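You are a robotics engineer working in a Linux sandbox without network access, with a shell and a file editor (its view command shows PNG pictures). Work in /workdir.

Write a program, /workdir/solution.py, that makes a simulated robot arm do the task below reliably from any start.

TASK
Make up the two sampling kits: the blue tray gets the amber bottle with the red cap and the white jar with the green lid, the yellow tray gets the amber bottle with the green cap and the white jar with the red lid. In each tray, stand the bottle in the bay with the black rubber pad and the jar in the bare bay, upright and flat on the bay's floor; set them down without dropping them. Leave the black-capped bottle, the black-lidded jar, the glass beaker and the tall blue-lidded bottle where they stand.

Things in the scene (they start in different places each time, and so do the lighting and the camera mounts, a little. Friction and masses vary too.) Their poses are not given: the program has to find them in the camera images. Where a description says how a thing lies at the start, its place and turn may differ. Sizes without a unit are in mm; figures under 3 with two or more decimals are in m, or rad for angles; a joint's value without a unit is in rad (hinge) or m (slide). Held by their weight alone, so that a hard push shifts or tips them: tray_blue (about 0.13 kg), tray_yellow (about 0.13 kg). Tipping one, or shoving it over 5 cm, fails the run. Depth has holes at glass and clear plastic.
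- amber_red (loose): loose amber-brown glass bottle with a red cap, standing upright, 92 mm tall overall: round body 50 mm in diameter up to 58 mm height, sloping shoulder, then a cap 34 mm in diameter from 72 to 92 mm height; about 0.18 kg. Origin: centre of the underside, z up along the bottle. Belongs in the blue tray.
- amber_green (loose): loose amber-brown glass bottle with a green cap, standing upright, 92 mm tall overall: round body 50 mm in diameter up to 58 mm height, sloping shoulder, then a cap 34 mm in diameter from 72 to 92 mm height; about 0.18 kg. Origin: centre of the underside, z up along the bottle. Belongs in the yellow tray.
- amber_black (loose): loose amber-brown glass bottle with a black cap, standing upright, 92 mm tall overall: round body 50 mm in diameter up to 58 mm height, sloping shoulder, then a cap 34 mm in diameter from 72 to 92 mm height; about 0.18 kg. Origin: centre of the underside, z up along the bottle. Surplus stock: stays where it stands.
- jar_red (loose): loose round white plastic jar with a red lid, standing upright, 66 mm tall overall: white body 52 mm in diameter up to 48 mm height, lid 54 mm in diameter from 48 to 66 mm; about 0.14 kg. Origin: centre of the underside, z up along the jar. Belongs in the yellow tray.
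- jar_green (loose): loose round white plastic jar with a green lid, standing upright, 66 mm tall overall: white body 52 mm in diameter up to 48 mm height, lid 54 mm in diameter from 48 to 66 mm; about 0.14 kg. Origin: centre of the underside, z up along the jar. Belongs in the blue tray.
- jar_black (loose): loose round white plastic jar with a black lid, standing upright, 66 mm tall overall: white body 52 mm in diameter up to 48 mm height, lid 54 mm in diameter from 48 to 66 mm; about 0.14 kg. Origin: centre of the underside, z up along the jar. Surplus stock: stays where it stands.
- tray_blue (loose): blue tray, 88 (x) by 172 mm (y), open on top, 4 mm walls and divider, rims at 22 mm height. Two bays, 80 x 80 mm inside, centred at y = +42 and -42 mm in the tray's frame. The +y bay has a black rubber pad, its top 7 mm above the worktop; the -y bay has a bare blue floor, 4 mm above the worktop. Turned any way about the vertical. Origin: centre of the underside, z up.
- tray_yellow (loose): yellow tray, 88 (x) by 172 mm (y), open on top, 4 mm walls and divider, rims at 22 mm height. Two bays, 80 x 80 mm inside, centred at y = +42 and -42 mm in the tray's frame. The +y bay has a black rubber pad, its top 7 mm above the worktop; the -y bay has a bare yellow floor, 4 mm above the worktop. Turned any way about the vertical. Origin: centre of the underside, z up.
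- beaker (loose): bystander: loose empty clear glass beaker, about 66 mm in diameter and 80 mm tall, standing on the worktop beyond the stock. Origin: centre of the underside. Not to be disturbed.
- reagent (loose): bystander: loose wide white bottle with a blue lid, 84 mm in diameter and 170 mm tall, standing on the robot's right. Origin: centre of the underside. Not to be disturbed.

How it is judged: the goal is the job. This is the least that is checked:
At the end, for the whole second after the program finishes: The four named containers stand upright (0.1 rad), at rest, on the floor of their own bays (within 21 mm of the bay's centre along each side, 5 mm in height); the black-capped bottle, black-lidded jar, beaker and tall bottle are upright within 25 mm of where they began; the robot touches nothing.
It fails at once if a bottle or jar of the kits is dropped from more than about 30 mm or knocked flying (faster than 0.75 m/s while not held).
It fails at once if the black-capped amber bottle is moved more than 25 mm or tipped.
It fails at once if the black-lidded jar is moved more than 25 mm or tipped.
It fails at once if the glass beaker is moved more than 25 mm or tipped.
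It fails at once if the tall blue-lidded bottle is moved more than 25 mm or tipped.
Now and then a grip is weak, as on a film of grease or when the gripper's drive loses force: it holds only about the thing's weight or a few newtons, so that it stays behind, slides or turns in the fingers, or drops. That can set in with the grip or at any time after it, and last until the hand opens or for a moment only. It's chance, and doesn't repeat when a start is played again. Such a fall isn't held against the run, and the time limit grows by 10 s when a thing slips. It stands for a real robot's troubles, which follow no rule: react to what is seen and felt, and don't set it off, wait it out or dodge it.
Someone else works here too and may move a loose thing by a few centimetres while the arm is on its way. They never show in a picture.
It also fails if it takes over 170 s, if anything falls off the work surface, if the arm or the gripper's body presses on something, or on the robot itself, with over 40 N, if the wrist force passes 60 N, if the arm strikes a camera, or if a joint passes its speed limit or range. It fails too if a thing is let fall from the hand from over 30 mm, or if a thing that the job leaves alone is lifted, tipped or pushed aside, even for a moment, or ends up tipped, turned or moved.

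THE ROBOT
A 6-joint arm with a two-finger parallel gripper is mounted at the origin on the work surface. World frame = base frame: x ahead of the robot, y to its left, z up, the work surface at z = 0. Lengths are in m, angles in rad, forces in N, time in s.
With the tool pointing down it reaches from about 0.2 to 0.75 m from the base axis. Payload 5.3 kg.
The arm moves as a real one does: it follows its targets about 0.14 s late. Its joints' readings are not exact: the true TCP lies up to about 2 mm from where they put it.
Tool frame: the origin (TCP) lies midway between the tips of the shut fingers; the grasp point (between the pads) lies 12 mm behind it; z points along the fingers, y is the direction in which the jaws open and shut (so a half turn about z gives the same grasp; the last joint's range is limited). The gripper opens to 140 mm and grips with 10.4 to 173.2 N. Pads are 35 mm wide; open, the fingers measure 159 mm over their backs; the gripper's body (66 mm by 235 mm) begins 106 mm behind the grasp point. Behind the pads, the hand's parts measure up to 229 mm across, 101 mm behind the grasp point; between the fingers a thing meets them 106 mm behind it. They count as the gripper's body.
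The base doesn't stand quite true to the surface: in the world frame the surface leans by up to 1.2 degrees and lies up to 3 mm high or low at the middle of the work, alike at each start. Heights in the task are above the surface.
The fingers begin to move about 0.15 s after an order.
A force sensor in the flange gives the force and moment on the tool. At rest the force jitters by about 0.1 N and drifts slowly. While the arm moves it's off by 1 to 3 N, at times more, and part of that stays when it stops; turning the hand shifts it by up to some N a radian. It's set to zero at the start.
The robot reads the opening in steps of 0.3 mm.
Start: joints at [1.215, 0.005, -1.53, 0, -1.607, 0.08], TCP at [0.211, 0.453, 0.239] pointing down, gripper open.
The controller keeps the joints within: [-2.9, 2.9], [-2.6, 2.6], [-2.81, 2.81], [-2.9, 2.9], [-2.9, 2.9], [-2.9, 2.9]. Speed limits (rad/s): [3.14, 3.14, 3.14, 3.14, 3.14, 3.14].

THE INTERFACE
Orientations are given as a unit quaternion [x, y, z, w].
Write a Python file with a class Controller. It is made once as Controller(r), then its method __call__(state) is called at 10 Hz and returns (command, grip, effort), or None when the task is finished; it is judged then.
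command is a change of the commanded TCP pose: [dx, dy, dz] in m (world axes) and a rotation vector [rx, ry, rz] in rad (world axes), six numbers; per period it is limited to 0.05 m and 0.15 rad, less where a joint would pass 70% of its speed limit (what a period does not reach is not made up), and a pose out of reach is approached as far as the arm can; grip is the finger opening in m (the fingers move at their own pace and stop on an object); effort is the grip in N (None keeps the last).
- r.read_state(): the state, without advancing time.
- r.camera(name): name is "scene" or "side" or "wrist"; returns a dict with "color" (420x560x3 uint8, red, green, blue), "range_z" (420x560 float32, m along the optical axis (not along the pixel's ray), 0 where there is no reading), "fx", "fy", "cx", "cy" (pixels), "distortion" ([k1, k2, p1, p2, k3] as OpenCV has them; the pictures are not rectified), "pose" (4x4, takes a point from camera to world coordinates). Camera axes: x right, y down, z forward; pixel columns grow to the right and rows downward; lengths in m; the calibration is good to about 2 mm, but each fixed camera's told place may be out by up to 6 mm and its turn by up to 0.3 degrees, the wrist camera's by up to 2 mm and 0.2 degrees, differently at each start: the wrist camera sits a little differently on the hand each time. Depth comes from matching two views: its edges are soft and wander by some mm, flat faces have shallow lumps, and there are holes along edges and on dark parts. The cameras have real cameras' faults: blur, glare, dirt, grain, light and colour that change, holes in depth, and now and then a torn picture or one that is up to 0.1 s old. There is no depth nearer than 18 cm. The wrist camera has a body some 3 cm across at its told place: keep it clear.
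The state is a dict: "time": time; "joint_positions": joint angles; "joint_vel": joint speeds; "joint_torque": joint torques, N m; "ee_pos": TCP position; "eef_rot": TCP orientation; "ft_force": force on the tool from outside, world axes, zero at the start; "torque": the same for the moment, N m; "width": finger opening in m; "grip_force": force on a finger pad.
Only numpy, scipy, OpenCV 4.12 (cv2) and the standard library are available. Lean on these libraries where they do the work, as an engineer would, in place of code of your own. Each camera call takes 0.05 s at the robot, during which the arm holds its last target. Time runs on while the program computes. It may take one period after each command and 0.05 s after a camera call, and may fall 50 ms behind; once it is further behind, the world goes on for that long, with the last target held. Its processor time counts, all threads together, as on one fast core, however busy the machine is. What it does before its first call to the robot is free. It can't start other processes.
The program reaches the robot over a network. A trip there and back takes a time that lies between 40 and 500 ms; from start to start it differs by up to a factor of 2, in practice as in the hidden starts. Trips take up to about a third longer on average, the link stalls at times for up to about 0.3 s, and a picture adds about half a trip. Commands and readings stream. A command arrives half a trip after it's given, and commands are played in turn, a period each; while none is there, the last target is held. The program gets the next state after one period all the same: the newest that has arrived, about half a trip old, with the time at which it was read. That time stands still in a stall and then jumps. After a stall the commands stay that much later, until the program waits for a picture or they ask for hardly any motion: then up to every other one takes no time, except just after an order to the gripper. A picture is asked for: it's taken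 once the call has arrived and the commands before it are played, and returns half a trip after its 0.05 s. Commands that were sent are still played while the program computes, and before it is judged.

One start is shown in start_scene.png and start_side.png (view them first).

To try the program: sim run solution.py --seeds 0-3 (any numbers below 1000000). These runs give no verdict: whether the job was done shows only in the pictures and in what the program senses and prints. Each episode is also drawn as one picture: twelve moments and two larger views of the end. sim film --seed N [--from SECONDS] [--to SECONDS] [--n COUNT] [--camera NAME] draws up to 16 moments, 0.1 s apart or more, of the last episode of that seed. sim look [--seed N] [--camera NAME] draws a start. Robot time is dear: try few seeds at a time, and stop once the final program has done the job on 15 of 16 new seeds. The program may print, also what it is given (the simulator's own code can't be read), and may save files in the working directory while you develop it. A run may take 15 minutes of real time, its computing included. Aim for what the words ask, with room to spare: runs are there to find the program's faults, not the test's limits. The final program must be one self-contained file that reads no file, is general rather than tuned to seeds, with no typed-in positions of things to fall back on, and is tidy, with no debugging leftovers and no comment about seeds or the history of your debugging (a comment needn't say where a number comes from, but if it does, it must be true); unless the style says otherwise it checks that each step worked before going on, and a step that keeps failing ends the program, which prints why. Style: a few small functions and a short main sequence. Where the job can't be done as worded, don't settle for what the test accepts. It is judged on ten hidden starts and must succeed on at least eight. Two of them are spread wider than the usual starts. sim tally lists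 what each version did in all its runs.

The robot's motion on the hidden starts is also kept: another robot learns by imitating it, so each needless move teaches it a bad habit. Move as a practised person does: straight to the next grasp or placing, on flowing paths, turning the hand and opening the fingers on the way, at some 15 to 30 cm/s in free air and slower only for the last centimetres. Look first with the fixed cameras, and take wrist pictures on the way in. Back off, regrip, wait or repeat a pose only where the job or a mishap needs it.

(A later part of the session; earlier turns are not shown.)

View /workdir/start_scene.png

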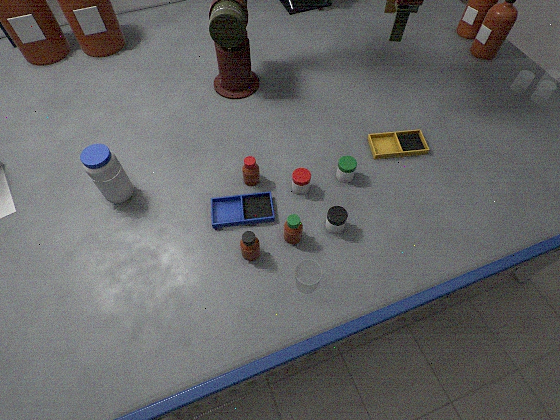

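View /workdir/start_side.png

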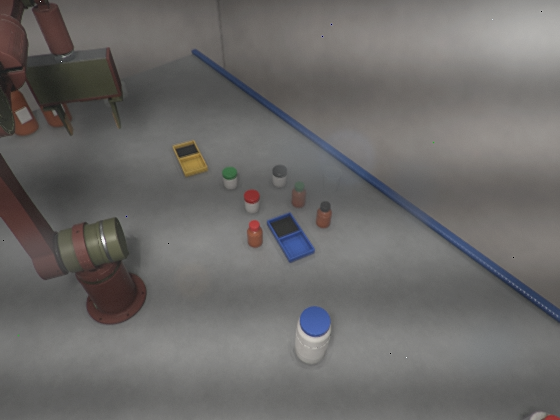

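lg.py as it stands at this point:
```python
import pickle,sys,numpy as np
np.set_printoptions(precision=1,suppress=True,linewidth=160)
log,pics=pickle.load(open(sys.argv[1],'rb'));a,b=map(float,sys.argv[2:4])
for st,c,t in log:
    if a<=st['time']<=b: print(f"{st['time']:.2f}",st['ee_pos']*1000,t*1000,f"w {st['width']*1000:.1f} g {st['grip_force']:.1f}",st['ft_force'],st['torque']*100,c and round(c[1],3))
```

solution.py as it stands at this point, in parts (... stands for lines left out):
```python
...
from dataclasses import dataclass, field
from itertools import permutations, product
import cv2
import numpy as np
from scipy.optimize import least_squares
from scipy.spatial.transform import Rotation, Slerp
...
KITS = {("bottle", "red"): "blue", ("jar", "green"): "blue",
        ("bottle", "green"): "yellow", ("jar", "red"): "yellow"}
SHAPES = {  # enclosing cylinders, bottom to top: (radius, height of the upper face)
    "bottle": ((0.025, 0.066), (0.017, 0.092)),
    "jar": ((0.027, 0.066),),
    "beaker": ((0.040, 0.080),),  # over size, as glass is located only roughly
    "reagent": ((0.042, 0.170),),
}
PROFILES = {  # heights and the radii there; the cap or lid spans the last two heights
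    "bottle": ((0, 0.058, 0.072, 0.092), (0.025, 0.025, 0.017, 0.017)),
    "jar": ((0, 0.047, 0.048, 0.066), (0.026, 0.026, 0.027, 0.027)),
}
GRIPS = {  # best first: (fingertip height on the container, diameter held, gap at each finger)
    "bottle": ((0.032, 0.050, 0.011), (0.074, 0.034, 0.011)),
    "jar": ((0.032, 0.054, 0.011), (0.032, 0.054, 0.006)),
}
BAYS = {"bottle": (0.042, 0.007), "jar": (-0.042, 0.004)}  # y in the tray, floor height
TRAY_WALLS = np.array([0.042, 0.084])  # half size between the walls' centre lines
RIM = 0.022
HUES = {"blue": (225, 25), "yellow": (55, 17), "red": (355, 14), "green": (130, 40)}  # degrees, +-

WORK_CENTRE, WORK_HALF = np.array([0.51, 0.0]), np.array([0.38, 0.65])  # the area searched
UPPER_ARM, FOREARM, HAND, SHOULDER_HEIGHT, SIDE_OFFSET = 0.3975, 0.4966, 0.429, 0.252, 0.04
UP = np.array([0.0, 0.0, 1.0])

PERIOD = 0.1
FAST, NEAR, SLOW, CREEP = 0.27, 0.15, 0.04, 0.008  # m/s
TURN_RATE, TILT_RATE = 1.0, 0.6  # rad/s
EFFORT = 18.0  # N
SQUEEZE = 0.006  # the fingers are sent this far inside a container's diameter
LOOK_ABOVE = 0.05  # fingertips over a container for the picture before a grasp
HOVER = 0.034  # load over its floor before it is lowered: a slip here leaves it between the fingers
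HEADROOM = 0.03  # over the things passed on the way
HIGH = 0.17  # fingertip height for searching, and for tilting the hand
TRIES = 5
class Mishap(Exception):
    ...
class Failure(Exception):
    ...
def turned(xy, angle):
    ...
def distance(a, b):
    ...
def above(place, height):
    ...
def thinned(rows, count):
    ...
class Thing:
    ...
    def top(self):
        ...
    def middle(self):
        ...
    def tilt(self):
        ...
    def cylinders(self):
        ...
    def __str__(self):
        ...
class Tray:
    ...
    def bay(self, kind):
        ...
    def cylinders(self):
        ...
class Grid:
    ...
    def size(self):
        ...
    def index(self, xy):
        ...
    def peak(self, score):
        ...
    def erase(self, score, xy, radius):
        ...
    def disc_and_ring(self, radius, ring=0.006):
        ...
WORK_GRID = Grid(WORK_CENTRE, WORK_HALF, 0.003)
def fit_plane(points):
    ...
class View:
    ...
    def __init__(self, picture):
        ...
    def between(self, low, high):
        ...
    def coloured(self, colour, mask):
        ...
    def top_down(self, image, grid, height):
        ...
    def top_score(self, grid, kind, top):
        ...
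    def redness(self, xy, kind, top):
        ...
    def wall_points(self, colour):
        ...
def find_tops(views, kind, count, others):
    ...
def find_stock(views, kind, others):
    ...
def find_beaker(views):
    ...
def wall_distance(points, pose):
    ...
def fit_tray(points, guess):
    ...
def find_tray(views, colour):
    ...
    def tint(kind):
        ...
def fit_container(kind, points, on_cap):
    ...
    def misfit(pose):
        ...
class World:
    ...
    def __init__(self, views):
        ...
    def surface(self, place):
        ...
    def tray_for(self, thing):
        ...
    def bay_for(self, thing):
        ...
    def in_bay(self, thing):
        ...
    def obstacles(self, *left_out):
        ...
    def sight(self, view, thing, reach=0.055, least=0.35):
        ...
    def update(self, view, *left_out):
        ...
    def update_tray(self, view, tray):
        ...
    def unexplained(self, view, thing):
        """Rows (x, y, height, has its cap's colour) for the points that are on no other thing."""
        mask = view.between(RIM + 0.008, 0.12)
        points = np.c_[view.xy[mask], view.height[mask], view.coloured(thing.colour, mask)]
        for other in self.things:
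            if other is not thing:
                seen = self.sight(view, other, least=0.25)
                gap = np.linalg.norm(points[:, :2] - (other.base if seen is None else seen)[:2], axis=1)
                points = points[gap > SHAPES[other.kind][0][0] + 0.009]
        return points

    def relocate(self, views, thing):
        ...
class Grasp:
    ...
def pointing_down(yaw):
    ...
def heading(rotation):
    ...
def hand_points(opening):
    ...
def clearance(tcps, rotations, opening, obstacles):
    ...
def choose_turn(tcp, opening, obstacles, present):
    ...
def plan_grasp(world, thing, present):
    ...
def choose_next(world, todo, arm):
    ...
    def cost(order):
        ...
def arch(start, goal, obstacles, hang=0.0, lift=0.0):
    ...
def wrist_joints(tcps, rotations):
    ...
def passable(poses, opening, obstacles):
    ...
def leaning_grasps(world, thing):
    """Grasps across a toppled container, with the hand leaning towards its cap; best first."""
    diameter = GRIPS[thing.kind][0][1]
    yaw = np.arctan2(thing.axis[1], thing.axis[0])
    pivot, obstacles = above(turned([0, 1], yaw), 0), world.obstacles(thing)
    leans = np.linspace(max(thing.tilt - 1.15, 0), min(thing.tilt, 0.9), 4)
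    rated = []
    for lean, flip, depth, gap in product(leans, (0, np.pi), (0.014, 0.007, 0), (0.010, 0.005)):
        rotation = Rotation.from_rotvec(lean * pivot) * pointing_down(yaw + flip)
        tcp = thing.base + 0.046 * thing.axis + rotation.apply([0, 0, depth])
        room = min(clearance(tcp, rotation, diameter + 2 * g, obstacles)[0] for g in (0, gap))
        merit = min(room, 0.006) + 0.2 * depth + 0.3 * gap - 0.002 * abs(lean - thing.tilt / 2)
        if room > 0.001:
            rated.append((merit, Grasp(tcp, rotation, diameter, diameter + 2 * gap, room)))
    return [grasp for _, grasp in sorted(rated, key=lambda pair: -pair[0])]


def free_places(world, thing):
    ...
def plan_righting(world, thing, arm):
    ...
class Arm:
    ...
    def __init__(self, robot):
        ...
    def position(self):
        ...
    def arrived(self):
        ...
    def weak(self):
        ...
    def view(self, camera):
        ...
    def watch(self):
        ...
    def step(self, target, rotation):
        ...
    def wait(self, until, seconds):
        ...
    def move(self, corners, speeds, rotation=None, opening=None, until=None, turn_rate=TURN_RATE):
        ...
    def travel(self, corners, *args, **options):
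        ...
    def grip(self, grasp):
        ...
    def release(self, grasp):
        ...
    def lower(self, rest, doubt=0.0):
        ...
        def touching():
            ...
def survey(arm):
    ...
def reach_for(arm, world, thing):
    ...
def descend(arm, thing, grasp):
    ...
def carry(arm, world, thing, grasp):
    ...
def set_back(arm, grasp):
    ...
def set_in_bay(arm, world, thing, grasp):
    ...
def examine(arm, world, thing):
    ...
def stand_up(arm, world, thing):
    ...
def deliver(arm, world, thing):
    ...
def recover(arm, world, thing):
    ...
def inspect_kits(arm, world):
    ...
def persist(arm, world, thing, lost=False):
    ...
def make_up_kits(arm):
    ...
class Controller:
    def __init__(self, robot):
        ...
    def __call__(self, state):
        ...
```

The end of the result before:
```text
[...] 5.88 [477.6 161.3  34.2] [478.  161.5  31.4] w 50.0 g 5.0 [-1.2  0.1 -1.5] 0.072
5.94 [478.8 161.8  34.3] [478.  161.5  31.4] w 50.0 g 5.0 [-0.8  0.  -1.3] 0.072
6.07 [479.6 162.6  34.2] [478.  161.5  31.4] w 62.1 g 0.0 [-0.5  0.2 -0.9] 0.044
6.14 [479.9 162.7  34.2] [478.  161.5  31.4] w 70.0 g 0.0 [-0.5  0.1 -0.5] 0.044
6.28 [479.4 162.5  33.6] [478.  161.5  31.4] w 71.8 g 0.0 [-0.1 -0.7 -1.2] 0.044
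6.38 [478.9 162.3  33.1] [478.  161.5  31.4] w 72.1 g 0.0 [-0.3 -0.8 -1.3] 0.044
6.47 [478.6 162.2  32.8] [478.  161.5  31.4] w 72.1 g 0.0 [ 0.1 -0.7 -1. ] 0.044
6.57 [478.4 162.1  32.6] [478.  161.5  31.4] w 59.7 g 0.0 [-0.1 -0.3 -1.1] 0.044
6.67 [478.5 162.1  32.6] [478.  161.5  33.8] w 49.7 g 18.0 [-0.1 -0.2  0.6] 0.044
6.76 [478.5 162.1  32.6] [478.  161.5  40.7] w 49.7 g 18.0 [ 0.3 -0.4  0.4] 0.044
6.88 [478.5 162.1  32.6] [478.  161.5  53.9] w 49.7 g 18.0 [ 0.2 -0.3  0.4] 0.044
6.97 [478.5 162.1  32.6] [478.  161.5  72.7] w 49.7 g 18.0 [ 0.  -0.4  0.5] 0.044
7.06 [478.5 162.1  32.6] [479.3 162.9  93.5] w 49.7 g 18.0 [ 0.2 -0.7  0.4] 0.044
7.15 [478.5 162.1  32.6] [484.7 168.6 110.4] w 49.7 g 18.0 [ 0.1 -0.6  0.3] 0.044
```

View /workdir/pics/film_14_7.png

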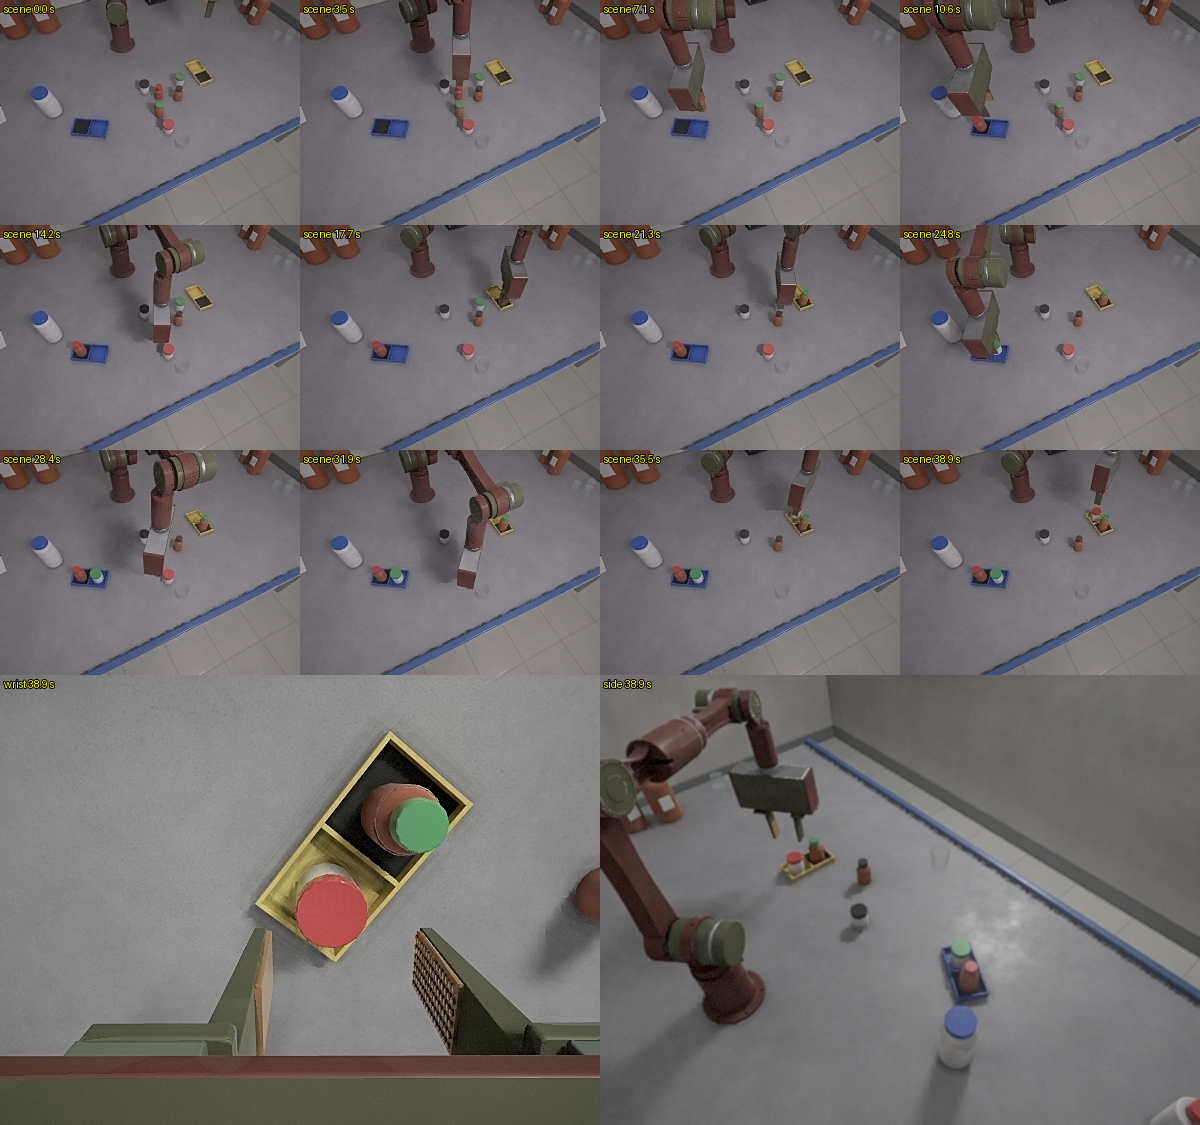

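```bash
cd /workdir; cat > inj.txt <<'E'

_C2 = Controller
class Controller(_C2):
    """test only: lets the load go on the way"""
    def __init__(s, r):
        super().__init__(r); s.rng = np.random.default_rng(); s.n = 0; s.k = 0; s.was = False; s.open = 0
        s.done = set(); s.at = None
    def __call__(s, st):
        c = super().__call__(st)
        if c is None: return c
        a = s.c.arm
        if a.holding and not s.was:
            s.k = 0; s.at = None
            th = min(a.world.kit, key=lambda t: distance(t.base, a.position))
            if str(th) not in s.done and len(s.done) < 2 and s.rng.random() < 0.7:
                s.done.add(str(th)); s.at = s.rng.integers(9, 19)
        s.was = a.holding; s.k += 1
        if a.holding and s.k == s.at: s.open = 2; print('INJECT', round(st['time'], 1), np.round(a.position, 3))
        if s.open: s.open -= 1; return c[0], c[1] + 0.016, c[2]
        return c
_rel = World.relocate
def _r(self, views, thing):
    _rel(self, views, thing); print('  reloc', len(views), thing, np.round(thing.middle * 1000), round(thing.tilt, 2), round(np.arctan2(thing.axis[1], thing.axis[0]), 2))
World.relocate = _r
_pr = plan_righting
def plan_righting(world, thing, arm):
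    t = _t.process_time(); o = _pr(world, thing, arm); g = o[0]
    print('  right', round(arm.state['time'], 1), 'cpu', round(_t.process_time() - t, 2), np.round(g.tcp * 1000), 'z', np.round(g.rotation.apply(UP), 2), round(g.room, 3), 'to', np.round(o[1] * 1000), np.round(o[3].apply(UP), 2)); return o
E
cat solution.py rec.txt inj.txt > drop.py; sim run drop.py --seeds 10-13
```

```text
seed 10: ran (10.29 s, 0.15 s of it while the program computed)
  peaks (forces smoothed over 0.04 s; joint_speed as a share of its limit): {'wrist_N': 4.27, 'joint_speed': 0.19}
  printed:
    INJECT 6.0 [ 0.4   -0.092  0.153]
    red bottle: it slipped out of the fingers
    Traceback (most recent call last):
      File "/workdir/drop.py", line 937, in __call__
        try: c = s.c(st)
                 ~~~^^^^
      File "/workdir/drop.py", line 921, in __call__
        return next(self.job, None)
      File "/workdir/drop.py", line 902, in make_up_kits
        yield from persist(arm, world, thing)
      File "/workdir/drop.py", line 887, in persist
        yield from recover(arm, world, thing)
      File "/workdir/drop.py", line 862, in recover
        return world.relocate([arm.view("scene"), arm.view("side")], thing)
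               ~~~~~~~~~~~~~~^^^^^^^^^^^^^^^^^^^^^^^^^^^^^^^^^^^^^^^^^^^^^^
      File "/workdir/drop.py", line 968, in _r
        _rel(self, views, thing); print('  reloc', len(views), thing, np.round(thing.middle * 1000), round(thing.tilt, 2), round(np.arctan2(thing.axis[1], thing.axis[0]), 2))
        ~~~~^^^^^^^^^^^^^^^^^^^^
      File "/workdir/drop.py", line 424, in relocate
        points = np.vstack([self.unexplained(view, thing) for view in views])
                            ~~~~~~~~~~~~~~~~^^^^^^^^^^^^^
      File "/workdir/drop.py", line 417, in unexplained
        seen = self.sight(view, other, least=0.25)
      File "/workdir/drop.py", line 387, in sight
        if nearest is thing and not wrong[thing.colour] and distance(xy, thing.base) < reach:
                                    ~~~~~^^^^^^^^^^^^^^
    KeyError: 'blue'
    
    /workdir/data/r_17912369.pkl
seed 11: ran (10.36 s, 0.15 s of it while the program computed)
  peaks (forces smoothed over 0.04 s; joint_speed as a share of its limit): {'wrist_N': 4.08, 'joint_speed': 0.2}
  printed:
    INJECT 6.3 [ 0.472 -0.084  0.154]
    red jar: it slipped out of the fingers
    Traceback (most recent call last):
      File "/workdir/drop.py", line 937, in __call__
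        try: c = s.c(st)
                 ~~~^^^^
      File "/workdir/drop.py", line 921, in __call__
        return next(self.job, None)
      File "/workdir/drop.py", line 902, in make_up_kits
        yield from persist(arm, world, thing)
      File "/workdir/drop.py", line 887, in persist
        yield from recover(arm, world, thing)
      File "/workdir/drop.py", line 862, in recover
        return world.relocate([arm.view("scene"), arm.view("side")], thing)
               ~~~~~~~~~~~~~~^^^^^^^^^^^^^^^^^^^^^^^^^^^^^^^^^^^^^^^^^^^^^^
      File "/workdir/drop.py", line 968, in _r
        _rel(self, views, thing); print('  reloc', len(views), thing, np.round(thing.middle * 1000), round(thing.tilt, 2), round(np.arctan2(thing.axis[1], thing.axis[0]), 2))
        ~~~~^^^^^^^^^^^^^^^^^^^^
      File "/workdir/drop.py", line 424, in relocate
        points = np.vstack([self.unexplained(view, thing) for view in views])
                            ~~~~~~~~~~~~~~~~^^^^^^^^^^^^^
      File "/workdir/drop.py", line 417, in unexplained
        seen = self.sight(view, other, least=0.25)
      File "/workdir/drop.py", line 387, in sight
        if nearest is thing and not wrong[thing.colour] and distance(xy, thing.base) < reach:
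                                    ~~~~~^^^^^^^^^^^^^^
    KeyError: 'blue'
    
    /workdir/data/r_17911671.pkl
seed 12: ran (17.76 s, 0.14 s of it while the program computed)
  peaks (forces smoothed over 0.04 s; joint_speed as a share of its limit): {'wrist_N': 6.85, 'joint_speed': 0.17}
  printed:
    INJECT 13.8 [0.572 0.047 0.154]
    red jar: it slipped out of the fingers
    Traceback (most recent call last):
      File "/workdir/drop.py", line 937, in __call__
        try: c = s.c(st)
                 ~~~^^^^
      File "/workdir/drop.py", line 921, in __call__
        return next(self.job, None)
      File "/workdir/drop.py", line 902, in make_up_kits
        yield from persist(arm, world, thing)
      File "/workdir/drop.py", line 887, in persist
        yield from recover(arm, world, thing)
      File "/workdir/drop.py", line 862, in recover
        return world.relocate([arm.view("scene"), arm.view("side")], thing)
               ~~~~~~~~~~~~~~^^^^^^^^^^^^^^^^^^^^^^^^^^^^^^^^^^^^^^^^^^^^^^
      File "/workdir/drop.py", line 968, in _r
        _rel(self, views, thing); print('  reloc', len(views), thing, np.round(thing.middle * 1000), round(thing.tilt, 2), round(np.arctan2(thing.axis[1], thing.axis[0]), 2))
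        ~~~~^^^^^^^^^^^^^^^^^^^^
      File "/workdir/drop.py", line 424, in relocate
        points = np.vstack([self.unexplained(view, thing) for view in views])
                            ~~~~~~~~~~~~~~~~^^^^^^^^^^^^^
      File "/workdir/drop.py", line 417, in unexplained
        seen = self.sight(view, other, least=0.25)
      File "/workdir/drop.py", line 387, in sight
        if nearest is thing and not wrong[thing.colour] and distance(xy, thing.base) < reach:
                                    ~~~~~^^^^^^^^^^^^^^
    KeyError: 'blue'
    
    /workdir/data/r_17915281.pkl
seed 13: ran (10.13 s, 0.21 s of it while the program computed)
  peaks (forces smoothed over 0.04 s; joint_speed as a share of its limit): {'wrist_N': 4.16, 'joint_speed': 0.16}; upsets: ['amber_red was moved 32 mm at 3.6 s']
  printed:
    INJECT 6.3 [0.585 0.231 0.096]
    green jar: it slipped out of the fingers
    Traceback (most recent call last):
      File "/workdir/drop.py", line 937, in __call__
        try: c = s.c(st)
                 ~~~^^^^
      File "/workdir/drop.py", line 921, in __call__
        return next(self.job, None)
      File "/workdir/drop.py", line 902, in make_up_kits
        yield from persist(arm, world, thing)
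      File "/workdir/drop.py", line 887, in persist
        yield from recover(arm, world, thing)
      File "/workdir/drop.py", line 862, in recover
        return world.relocate([arm.view("scene"), arm.view("side")], thing)
               ~~~~~~~~~~~~~~^^^^^^^^^^^^^^^^^^^^^^^^^^^^^^^^^^^^^^^^^^^^^^
      File "/workdir/drop.py", line 968, in _r
        _rel(self, views, thing); print('  reloc', len(views), thing, np.round(thing.middle * 1000), round(thing.tilt, 2), round(np.arctan2(thing.axis[1], thing.axis[0]), 2))
        ~~~~^^^^^^^^^^^^^^^^^^^^
      File "/workdir/drop.py", line 424, in relocate
        points = np.vstack([self.unexplained(view, thing) for view in views])
                            ~~~~~~~~~~~~~~~~^^^^^^^^^^^^^
      File "/workdir/drop.py", line 417, in unexplained
        seen = self.sight(view, other, least=0.25)
      File "/workdir/drop.py", line 387, in sight
        if nearest is thing and not wrong[thing.colour] and distance(xy, thing.base) < reach:
                                    ~~~~~^^^^^^^^^^^^^^
    KeyError: 'blue'
    
    /workdir/data/r_17912663.pkl
seed 10 drawn, picture: /workdir/pics/film_18_10.png
seed 11 drawn, picture: /workdir/pics/film_18_11.png
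seed 12 drawn, picture: /workdir/pics/film_18_12.png
seed 13 drawn, picture: /workdir/pics/film_18_13.png
4 run
```

```bash
cd /workdir; python3 - <<'E'
s=open('solution.py').read()
s=s.replace("seen = self.sight(view, other, least=0.25)","seen = self.sight(view, other, least=0.25) if other.kind in GRIPS else None")
open('solution.py','w').write(s)
E
wc -l solution.py
cat > replay.py <<'E'
import pickle,sys,time,numpy as np,cv2,solution as S
np.set_printoptions(precision=3,suppress=True,linewidth=160)
class End(Exception): pass
class Rb:
    def __init__(s,log,pics): s.pics=list(pics); s.st=log[0][0]
    def read_state(s): return s.st
    def camera(s,n):
        if not s.pics or s.pics[0][0]!=n: raise End
        _,p,s.st=s.pics.pop(0); return p
rel=S.World.relocate
def r(self,views,thing):
    t=time.process_time();rel(self,views,thing);print('  reloc',thing,thing.middle,round(thing.tilt,2),thing.axis,time.process_time()-t)
    if thing.tilt>0:
        t=time.process_time()
        try: o=S.plan_righting(self,thing,c.arm); print('  plan',o[0].tcp,o[0].rotation.apply(S.UP),o[0].room,o[1],o[3].apply(S.UP),time.process_time()-t)
        except S.Mishap as m: print(m,time.process_time()-t)
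S.World.relocate=r
ims=[]
for f in sys.argv[1:]:
    log,pics=pickle.load(open(f,'rb'));rb=Rb(log,pics);c=S.Controller(rb);print(f)
    try:
        for st,*_ in log:
            rb.st=st
            if c(st) is None: break
    except End: pass
    ims.append(np.hstack([p['color'][...,::-1] for n,p,_ in pics[-2:]]))
cv2.imwrite('pics/last.png',np.vstack(ims))
E
python3 replay.py data/r_17912369.pkl data/r_17911671.pkl data/r_17915281.pkl data/r_17912663.pkl
```

View /workdir/pics/last.png

```text
924 solution.py
data/r_17912369.pkl
red bottle: it slipped out of the fingers
  reloc red bottle [ 0.14  -0.511  0.026] 1.43 [ 0.833 -0.536  0.136] 0.07720155900000014
  plan [ 0.137 -0.509  0.012] [-0.236  0.152 -0.96 ] 0.0071810452603223935 [ 0.14  -0.511  0.   ] [ 0.768 -0.494 -0.408] 0.030616943999999924
data/r_17911671.pkl
red jar: it slipped out of the fingers
data/r_17915281.pkl
red jar: it slipped out of the fingers
  reloc red jar [0.701 0.033 0.025] 1.57 [ 0.864 -0.503 -0.003] 0.07648558900000002
there is no room to stand it up 0.03911047999999995
data/r_17912663.pkl
green jar: it slipped out of the fingers
  reloc green jar [0.576 0.245 0.033] 0.0 [0. 0. 1.] 0.08140588299999996
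```

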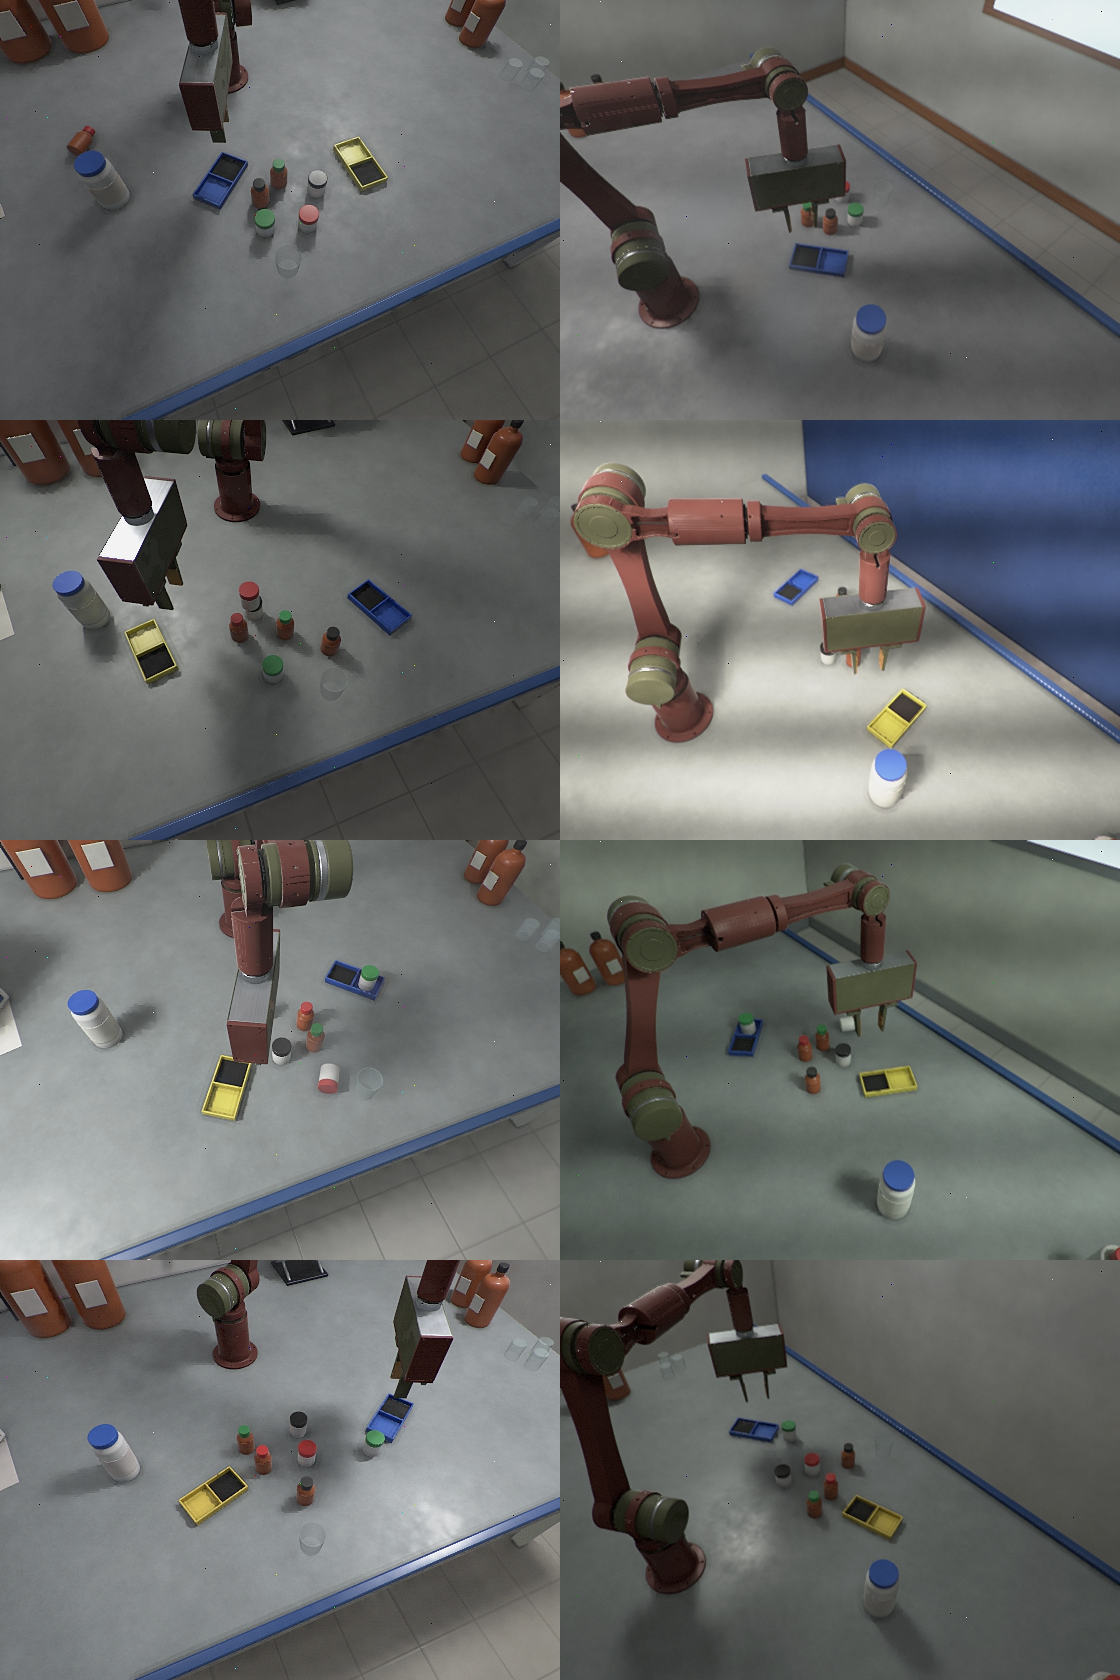

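```bash
cd /workdir; python3 - <<'E'
s=open('solution.py').read()
def rep(a,b):
    global s
    assert s.count(a)==1,a
    s=s.replace(a,b)
rep("np.array([0.51, 0.0]), np.array([0.38, 0.65])","np.array([0.45, 0.0]), np.array([0.44, 0.68])")
rep("""        mask = view.between(RIM + 0.008, 0.12)
        points = np.c_[view.xy[mask], view.height[mask], view.coloured(thing.colour, mask)]
""","""        mask = view.between(RIM + 0.008, 0.145)
        points = np.c_[view.xy[mask], view.height[mask], view.coloured(thing.colour, mask)]
        points = points[np.linalg.norm(points[:, :2], axis=1) > 0.15]  # not the robot's base
""")
rep("points = points[gap > SHAPES[other.kind][0][0] + 0.009]","points = points[(gap > SHAPES[other.kind][0][0] + 0.009) | (points[:, 2] > other.top + 0.01)]")
rep("np.linspace(max(thing.tilt - 1.15, 0), min(thing.tilt, 0.9), 4)","np.linspace(max(thing.tilt - 1.4, 0), min(thing.tilt, 0.9), 4)")
open('solution.py','w').write(s)
E
python3 replay.py data/r_17912369.pkl data/r_17911671.pkl data/r_17915281.pkl data/r_17912663.pkl; cat solution.py rec.txt inj.txt > drop.py; sim run drop.py --seeds 10-13
```

```text
data/r_17912369.pkl
red bottle: it slipped out of the fingers
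  reloc red bottle [ 0.124 -0.499  0.024] 1.6 [-0.779  0.626 -0.027] 0.0858266259999998
  plan [ 0.127 -0.502  0.018] [ 0.482 -0.387 -0.786] 0.007237427043911681 [ 0.084 -0.459  0.   ] [-0.626  0.503 -0.596] 0.06940202399999995
data/r_17911671.pkl
red jar: it slipped out of the fingers
  reloc red jar [ 0.468 -0.105  0.098] 0.0 [0. 0. 1.] 0.07648801899999991
data/r_17915281.pkl
red jar: it slipped out of the fingers
  reloc red jar [0.701 0.033 0.025] 1.56 [ 0.864 -0.503  0.012] 0.07496272700000017
  plan [0.71  0.028 0.012] [-0.136  0.079 -0.987] 0.008829615188937892 [0.661 0.193 0.   ] [ 0.332 -0.928 -0.17 ] 0.04115240199999981
data/r_17912663.pkl
green jar: it slipped out of the fingers
  reloc green jar [0.576 0.245 0.033] 0.0 [0. 0. 1.] 0.07988964199999993
seed 10: ran (28.91 s, 0.9 s of it while the program computed)
  peaks (forces smoothed over 0.04 s; joint_speed as a share of its limit): {'wrist_N': 10.73, 'joint_speed': 0.4}
  printed:
    INJECT 14.2 [ 0.44  -0.199  0.108]
    green jar: it slipped out of the fingers
      reloc 2 green jar [ 356. -325.   49.] 0.0 0.0
    green jar: it is not where it stood
      reloc 2 green jar [ 356. -326.   51.] 0.0 0.0
    green jar: it is not where it stood
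      reloc 2 green jar [ 362. -320.   41.] 1.59 0.74
      reloc 1 green jar [ 351. -333.   33.] 3.14 -2.74
      reloc 1 green jar [ 350. -332.   51.] 0.0 0.0
    green jar: it is not where it stood
      reloc 2 green jar [ 355. -326.   51.] 0.0 0.0
    green jar: it is not where it stood
    Stopped: the green jar could not be placed in 5 tries
    /workdir/data/r_17996108.pkl
seed 11: ran (31.05 s, 1.56 s of it while the program computed)
  peaks (forces smoothed over 0.04 s; joint_speed as a share of its limit): {'wrist_N': 7.07, 'joint_speed': 0.2}
  printed:
    INJECT 15.9 [0.53  0.13  0.154]
    red bottle: it slipped out of the fingers
      reloc 2 red bottle [611. 184.  25.] 1.6 0.23
      reloc 1 red bottle [613. 186.  25.] 1.56 0.31
      reloc 1 red bottle [614. 186.  25.] 1.57 0.3
    red bottle: there is no room to stand it up
      reloc 2 red bottle [610. 186.  25.] 1.52 0.28
      reloc 1 red bottle [613. 186.  25.] 1.56 0.32
      reloc 1 red bottle [614. 186.  25.] 1.57 0.3
    red bottle: there is no room to stand it up
      reloc 2 red bottle [607. 187.  27.] 1.32 0.41
      reloc 1 red bottle [613. 186.  25.] 1.57 0.3
      reloc 1 red bottle [615. 186.  25.] 1.57 0.3
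    red bottle: there is no room to stand it up
      reloc 2 red bottle [611. 186.  24.] 1.59 0.25
      reloc 1 red bottle [615. 186.  25.] 1.56 0.29
      reloc 1 red bottle [614. 186.  25.] 1.57 0.31
    red bottle: there is no room to stand it up
    Stopped: the red bottle could not be placed in 5 tries
    /workdir/data/r_17996456.pkl
seed 12: stopped at 38.18 s: the arm or the gripper's body pressed on something with over 40 N (38.18 s, 0.57 s of it while the program computed)
  peaks (forces smoothed over 0.04 s; joint_speed as a share of its limit): {'wrist_N': 44.41, 'joint_speed': 0.61}
  printed:
    green jar: the grip faded; gripping again
    INJECT 25.3 [ 0.585 -0.167  0.154]
    green bottle: it slipped out of the fingers
      reloc 2 green bottle [ 578. -630.   25.] 1.54 -3.11
    green bottle: it is not to be seen
      reloc 2 green bottle [396. 281.  34.] 1.22 1.47
seed 13: ran (34.63 s, 0.22 s of it while the program computed)
  peaks (forces smoothed over 0.04 s; joint_speed as a share of its limit): {'wrist_N': 43.2, 'joint_speed': 0.2}; upsets: ['amber_red was moved 32 mm at 3.6 s']
  printed:
    INJECT 7.0 [0.514 0.325 0.07 ]
    INJECT 22.3 [ 0.54  -0.203  0.071]
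    Both kits are made up.
    /workdir/data/r_17997082.pkl
seed 10 drawn, picture: /workdir/pics/film_22_10.png
seed 11 drawn, picture: /workdir/pics/film_22_11.png
seed 12 drawn, picture: /workdir/pics/film_22_12.png
seed 13 drawn, picture: /workdir/pics/film_22_13.png
4 run
```

View /workdir/pics/film_22_10.png

View /workdir/pics/film_22_11.png

View /workdir/pics/film_22_12.png

```bash
cd /workdir; python3 lg.py data/r_17997082.pkl 6.5 9.3; echo; python3 lg.py data/r_17997082.pkl 22 24.6
```

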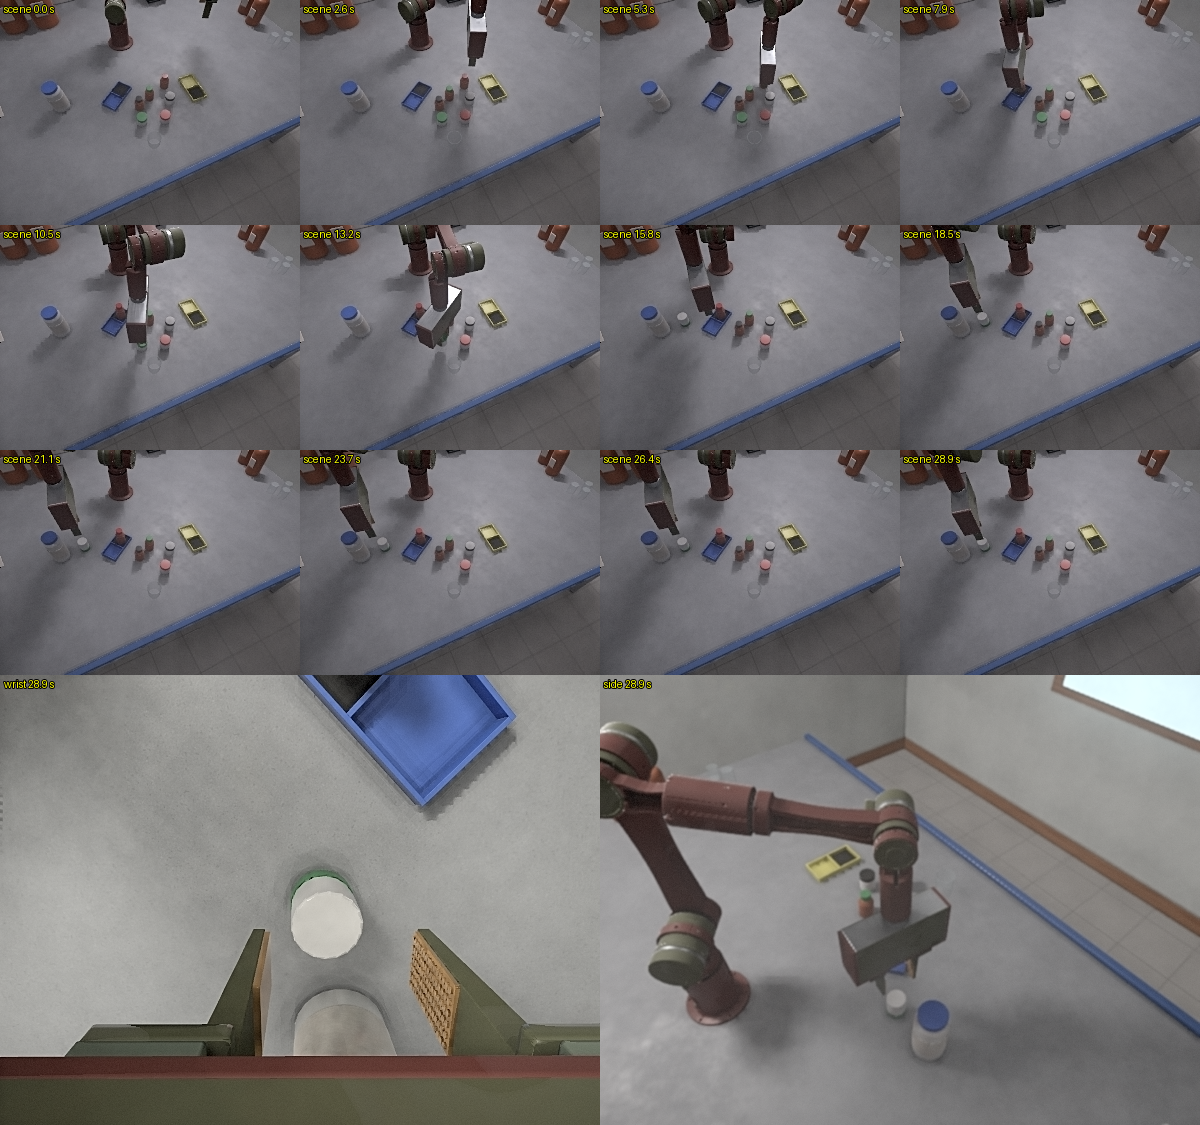

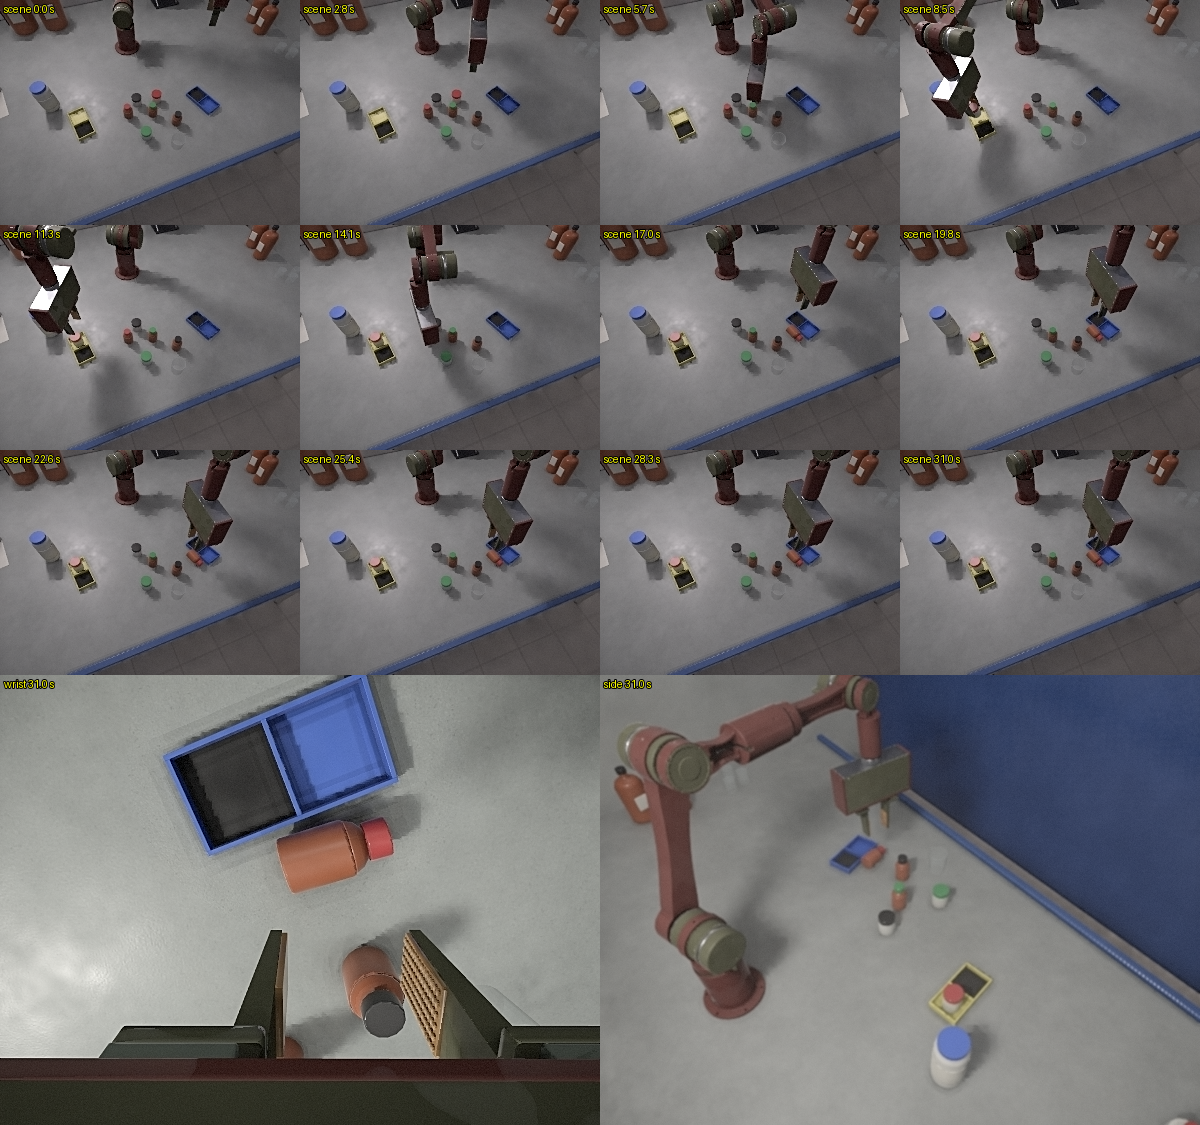

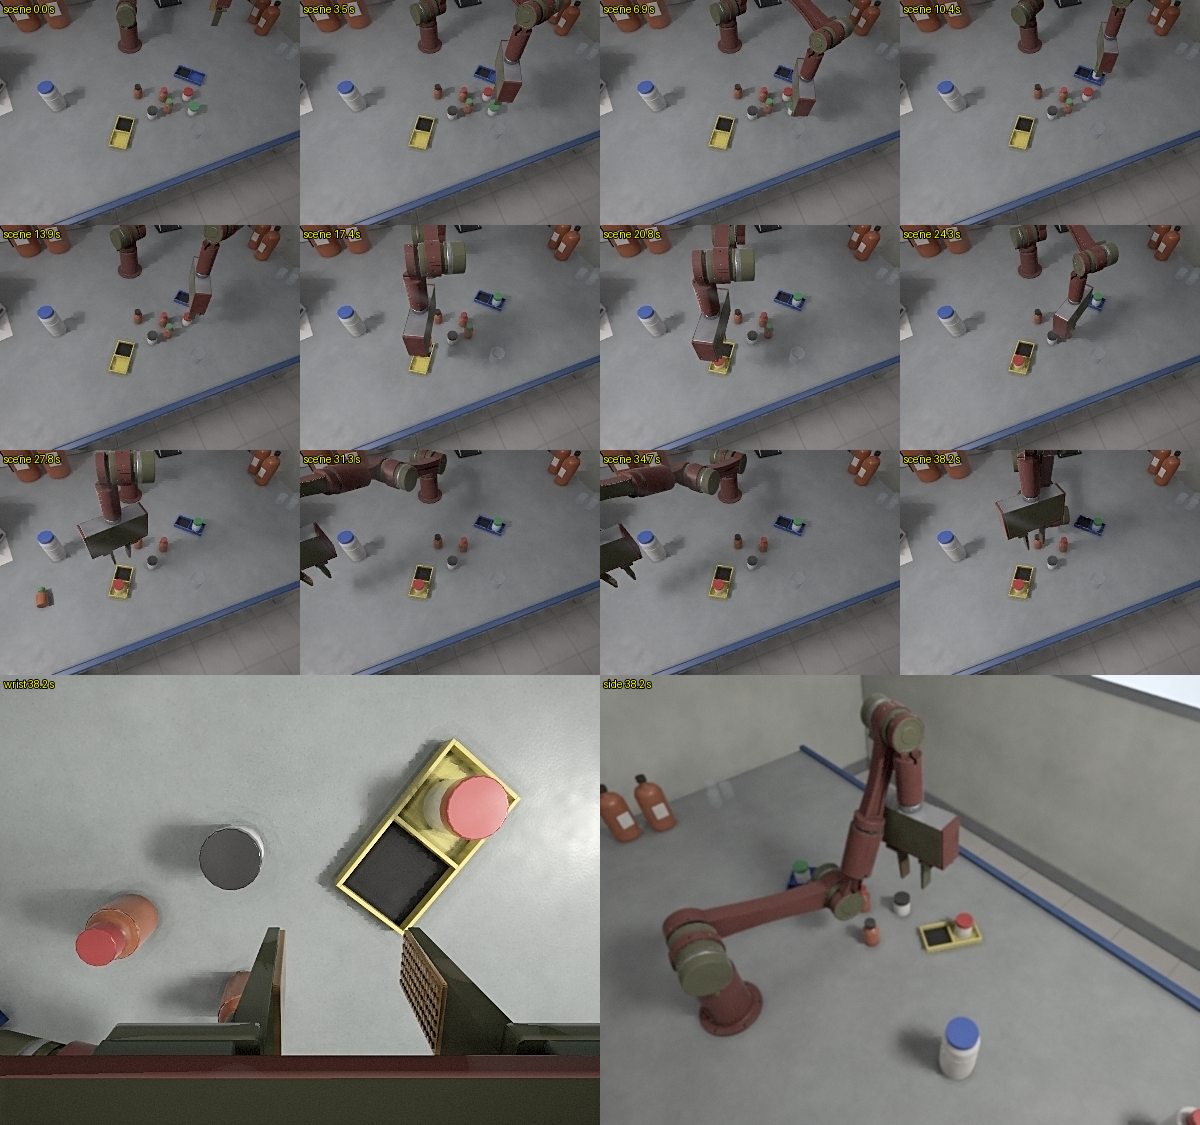

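```text
6.52 [623.6 187.7  98.3] [553.4 272.7  96.6] w 53.5 g 18.0 [ 2.4  0.3 -1.1] [-3.3 -5.2  2.3] 0.048
6.62 [606.6 207.6  99.6] [537.6 293.6  96.9] w 53.5 g 18.0 [ 0.8  0.9 -1.8] [ 0.  -0.8  0.1] 0.048
6.71 [590.2 226.3 100. ] [524.4 310.9  92.9] w 53.5 g 18.0 [ 0.2 -0.4 -1.9] [0.9 1.2 4.2] 0.048
6.78 [577.5 241.7 100.2] [516.4 321.4  84.4] w 53.5 g 18.0 [ 2.1 -0.9 -1.9] [0.2 0.8 2.7] 0.048
6.78 [577.5 241.7 100.2] [513.8 324.9  75.8] w 53.5 g 18.0 [ 2.1 -0.9 -1.9] [0.2 0.8 2.7] 0.048
6.99 [545.3 284.  101. ] [513.8 324.9  71.4] w 53.5 g 18.0 [-0.8  2.2 -1. ] [36.1 31.2  2.3] 0.048
7.11 [537.4 295.1 100.1] [514.6 324.8  69.1] w 53.5 g 18.0 [ 2.3 -1.3 -0.8] [-18.8 -17.2   3.3] 0.048
7.62 [514.5 326.4  76.5] [516.4 324.5  62.3] w 63.5 g 0.0 [ 1.1 -0.3  0.9] [-7.2 -3.1  2.3] 0.048
7.75 [514.2 326.2  74.7] [518.4 324.1  52.5] w 63.8 g 0.0 [1.2 0.2 1. ] [-2.   1.5  4.4] 0.048
7.84 [514.1 326.2  73. ] [519.6 323.9  43.7] w 63.8 g 0.0 [0.9 1.2 0.5] [-1.8  1.9  2.1] 0.048
7.95 [514.5 326.5  69.3] [519.8 323.9  38.9] w 64.2 g 0.0 [0.8 0.5 1.3] [-5.2  1.5  2.1] 0.048
8.04 [515.6 327.   63.3] [519.8 323.9  36.9] w 54.9 g 0.1 [1.1 0.7 1.8] [ 4.9 -2.8  1. ] 0.048
8.12 [516.3 327.5  59.9] [519.8 323.9  36.3] w 53.1 g 18.1 [-11.4  -3.2  40.4] [-21.2 300.7  20.5] 0.048
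8.24 [518.5 329.1  51.8] [519.8 323.9  36.3] w 53.5 g 18.2 [-10.4   0.3  38.6] [ 61.9 302.3  21.8] 0.076
8.33 [519.  329.5  46.9] [519.8 323.9  36.3] w 53.5 g 17.9 [-10.    1.7  37.4] [ 81.7 293.7  23.6] 0.076
8.43 [519.2 329.6  44.2] [519.8 323.9  36.3] w 53.5 g 17.9 [-9.5  1.1 37.8] [ 81.3 287.5  24.4] 0.076
8.55 [519.2 329.7  42.8] [519.8 323.9  36.3] w 53.5 g 17.9 [-10.1   0.8  39.8] [ 79.2 303.9  24.2] 0.076
8.65 [519.  328.8  39.5] [519.8 323.9  38.6] w 63.5 g 0.0 [ 1.7 -0.  -0.4] [-2.3 -2.   4.5] 0.076
8.74 [518.  327.2  36.9] [519.8 323.9  45.8] w 74.2 g 0.0 [ 0.8 -0.4  0.8] [-3.5  3.5  2.1] 0.076
8.85 [518.3 326.   36.1] [519.8 323.9  59.4] w 75.9 g 0.0 [0.7 0.5 0.7] [-3.5  1.5 -0.2] 0.076
8.95 [518.9 325.1  36.1] [519.8 323.9  79. ] w 75.9 g 0.0 [0.4 0.3 0.1] [-3.2  1.2  3.7] 0.076
9.04 [519.5 324.2  36.2] [519.8 323.3 101.8] w 75.9 g 0.0 [1.5 0.8 0.4] [-1.6 -0.5  2.9] 0.076
9.15 [517.5 322.3  38.8] [520.1 317.9 121.8] w 75.9 g 0.0 [ 0.2 -0.8 -2.6] [-5.5  5.7  0.9] 0.076
9.25 [517.4 322.1  51.9] [520.9 303.9 133.4] w 75.9 g 0.0 [ 1.   0.2 -1.9] [-2.1 -0.8  3.3] 0.076

22.09 [ 492.2 -157.1  151.8] [ 540.  -202.7   73.2] w 49.7 g 18.0 [ 1.   0.7 -0.8] [5.9 7.9 0.1] 0.044
22.19 [ 510.6 -173.4  150.3] [ 540.  -202.7   68.8] w 49.7 g 18.0 [ 2.4 -0.9 -1.1] [-4.  -6.  -0.4] 0.044
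22.30 [ 523.7 -187.3  142.9] [ 540.1 -202.7   66.4] w 49.7 g 18.0 [ 1.4 -0.9 -0.1] [-7.2  0.6  2.1] 0.044
22.86 [ 540.8 -201.6   71.8] [ 540.2 -202.6   59.5] w 49.7 g 18.0 [ 1.3  0.9 -1.3] [0.2 3.4 4. ] 0.044
22.98 [ 540.7 -202.    70.6] [ 540.5 -202.5   49.7] w 49.7 g 18.0 [ 1.   0.7 -1.4] [0.3 3.3 1.5] 0.044
23.07 [ 540.6 -202.2   69.7] [ 540.6 -202.4   41. ] w 49.7 g 18.0 [ 1.1  0.8 -1.9] [0.7 1.4 1.6] 0.044
23.07 [ 540.6 -202.2   69.7] [ 540.6 -202.4   36.3] w 49.7 g 18.0 [ 1.1  0.8 -1.9] [0.7 1.4 1.6] 0.044
23.28 [ 540.9 -202.7   58.6] [ 540.6 -202.4   34.4] w 59.7 g 0.0 [ 0.8  0.  -0.2] [-2.5  0.1  3.5] 0.044
23.37 [ 539.9 -202.4   52.7] [ 540.6 -202.4   33.7] w 49.7 g 7.2 [-2.7  2.6  4.3] [ 22.7 -27.9   4.1] 0.044
23.48 [ 540.7 -202.8   50.4] [ 540.6 -202.4   33.7] w 49.3 g 18.2 [-10.1   7.4  40.9] [167.2 308.6  -3.5] 0.072
23.57 [ 541.1 -203.2   46.2] [ 540.6 -202.4   33.7] w 49.7 g 18.2 [-10.1   5.5  40.3] [153.7 320.6   1.1] 0.072
23.68 [ 541.1 -203.2   41.8] [ 540.6 -202.4   33.7] w 49.7 g 18.2 [-10.6   5.4  39.3] [145.3 315.3  -4.1] 0.072
23.71 [ 541.  -203.2   41.2] [ 540.6 -202.4   33.7] w 49.7 g 18.2 [-10.    5.1  40.1] [155.6 329.   -1.7] 0.072
23.71 [ 541.  -203.2   41.2] [ 540.6 -202.4   33.7] w 49.7 g 18.2 [-10.    5.1  40.1] [155.6 329.   -1.7] 0.072
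23.98 [ 541.  -203.2   35.3] [ 540.6 -202.4   36.1] w 67.6 g 0.0 [-0.   0.3 -1. ] [ 1.6  2.4 -0.5] 0.072
24.07 [ 540.3 -203.    34.1] [ 540.6 -202.4   43.1] w 71.4 g 0.0 [ 0.6 -0.3 -1. ] [2.5 1.  1.8] 0.072
24.18 [ 540.2 -203.    33.8] [ 540.6 -202.4   56.5] w 72.1 g 0.0 [ 0.2 -0.1 -0.8] [ 2.6 -0.4  0.4] 0.072
24.27 [ 540.2 -203.    33.8] [ 540.6 -202.4   75.7] w 72.1 g 0.0 [ 0.2  0.  -0.8] [ 2.  -0.   1.5] 0.072
24.38 [ 540.2 -203.    33.8] [ 540.6 -202.4   98.6] w 72.1 g 0.0 [ 0.3  0.  -0.7] [ 1.7 -1.5  1.9] 0.072
24.48 [ 540.2 -203.    33.8] [ 540.4 -201.7  123.1] w 72.1 g 0.0 [ 0.4 -0.2 -0.7] [2.5 0.5 1.4] 0.072
24.57 [ 538.1 -202.3   34.9] [ 539.3 -196.3  142.9] w 72.1 g 0.0 [ 0.3  0.5 -3.4] [2.5 6.  1.8] 0.072
```

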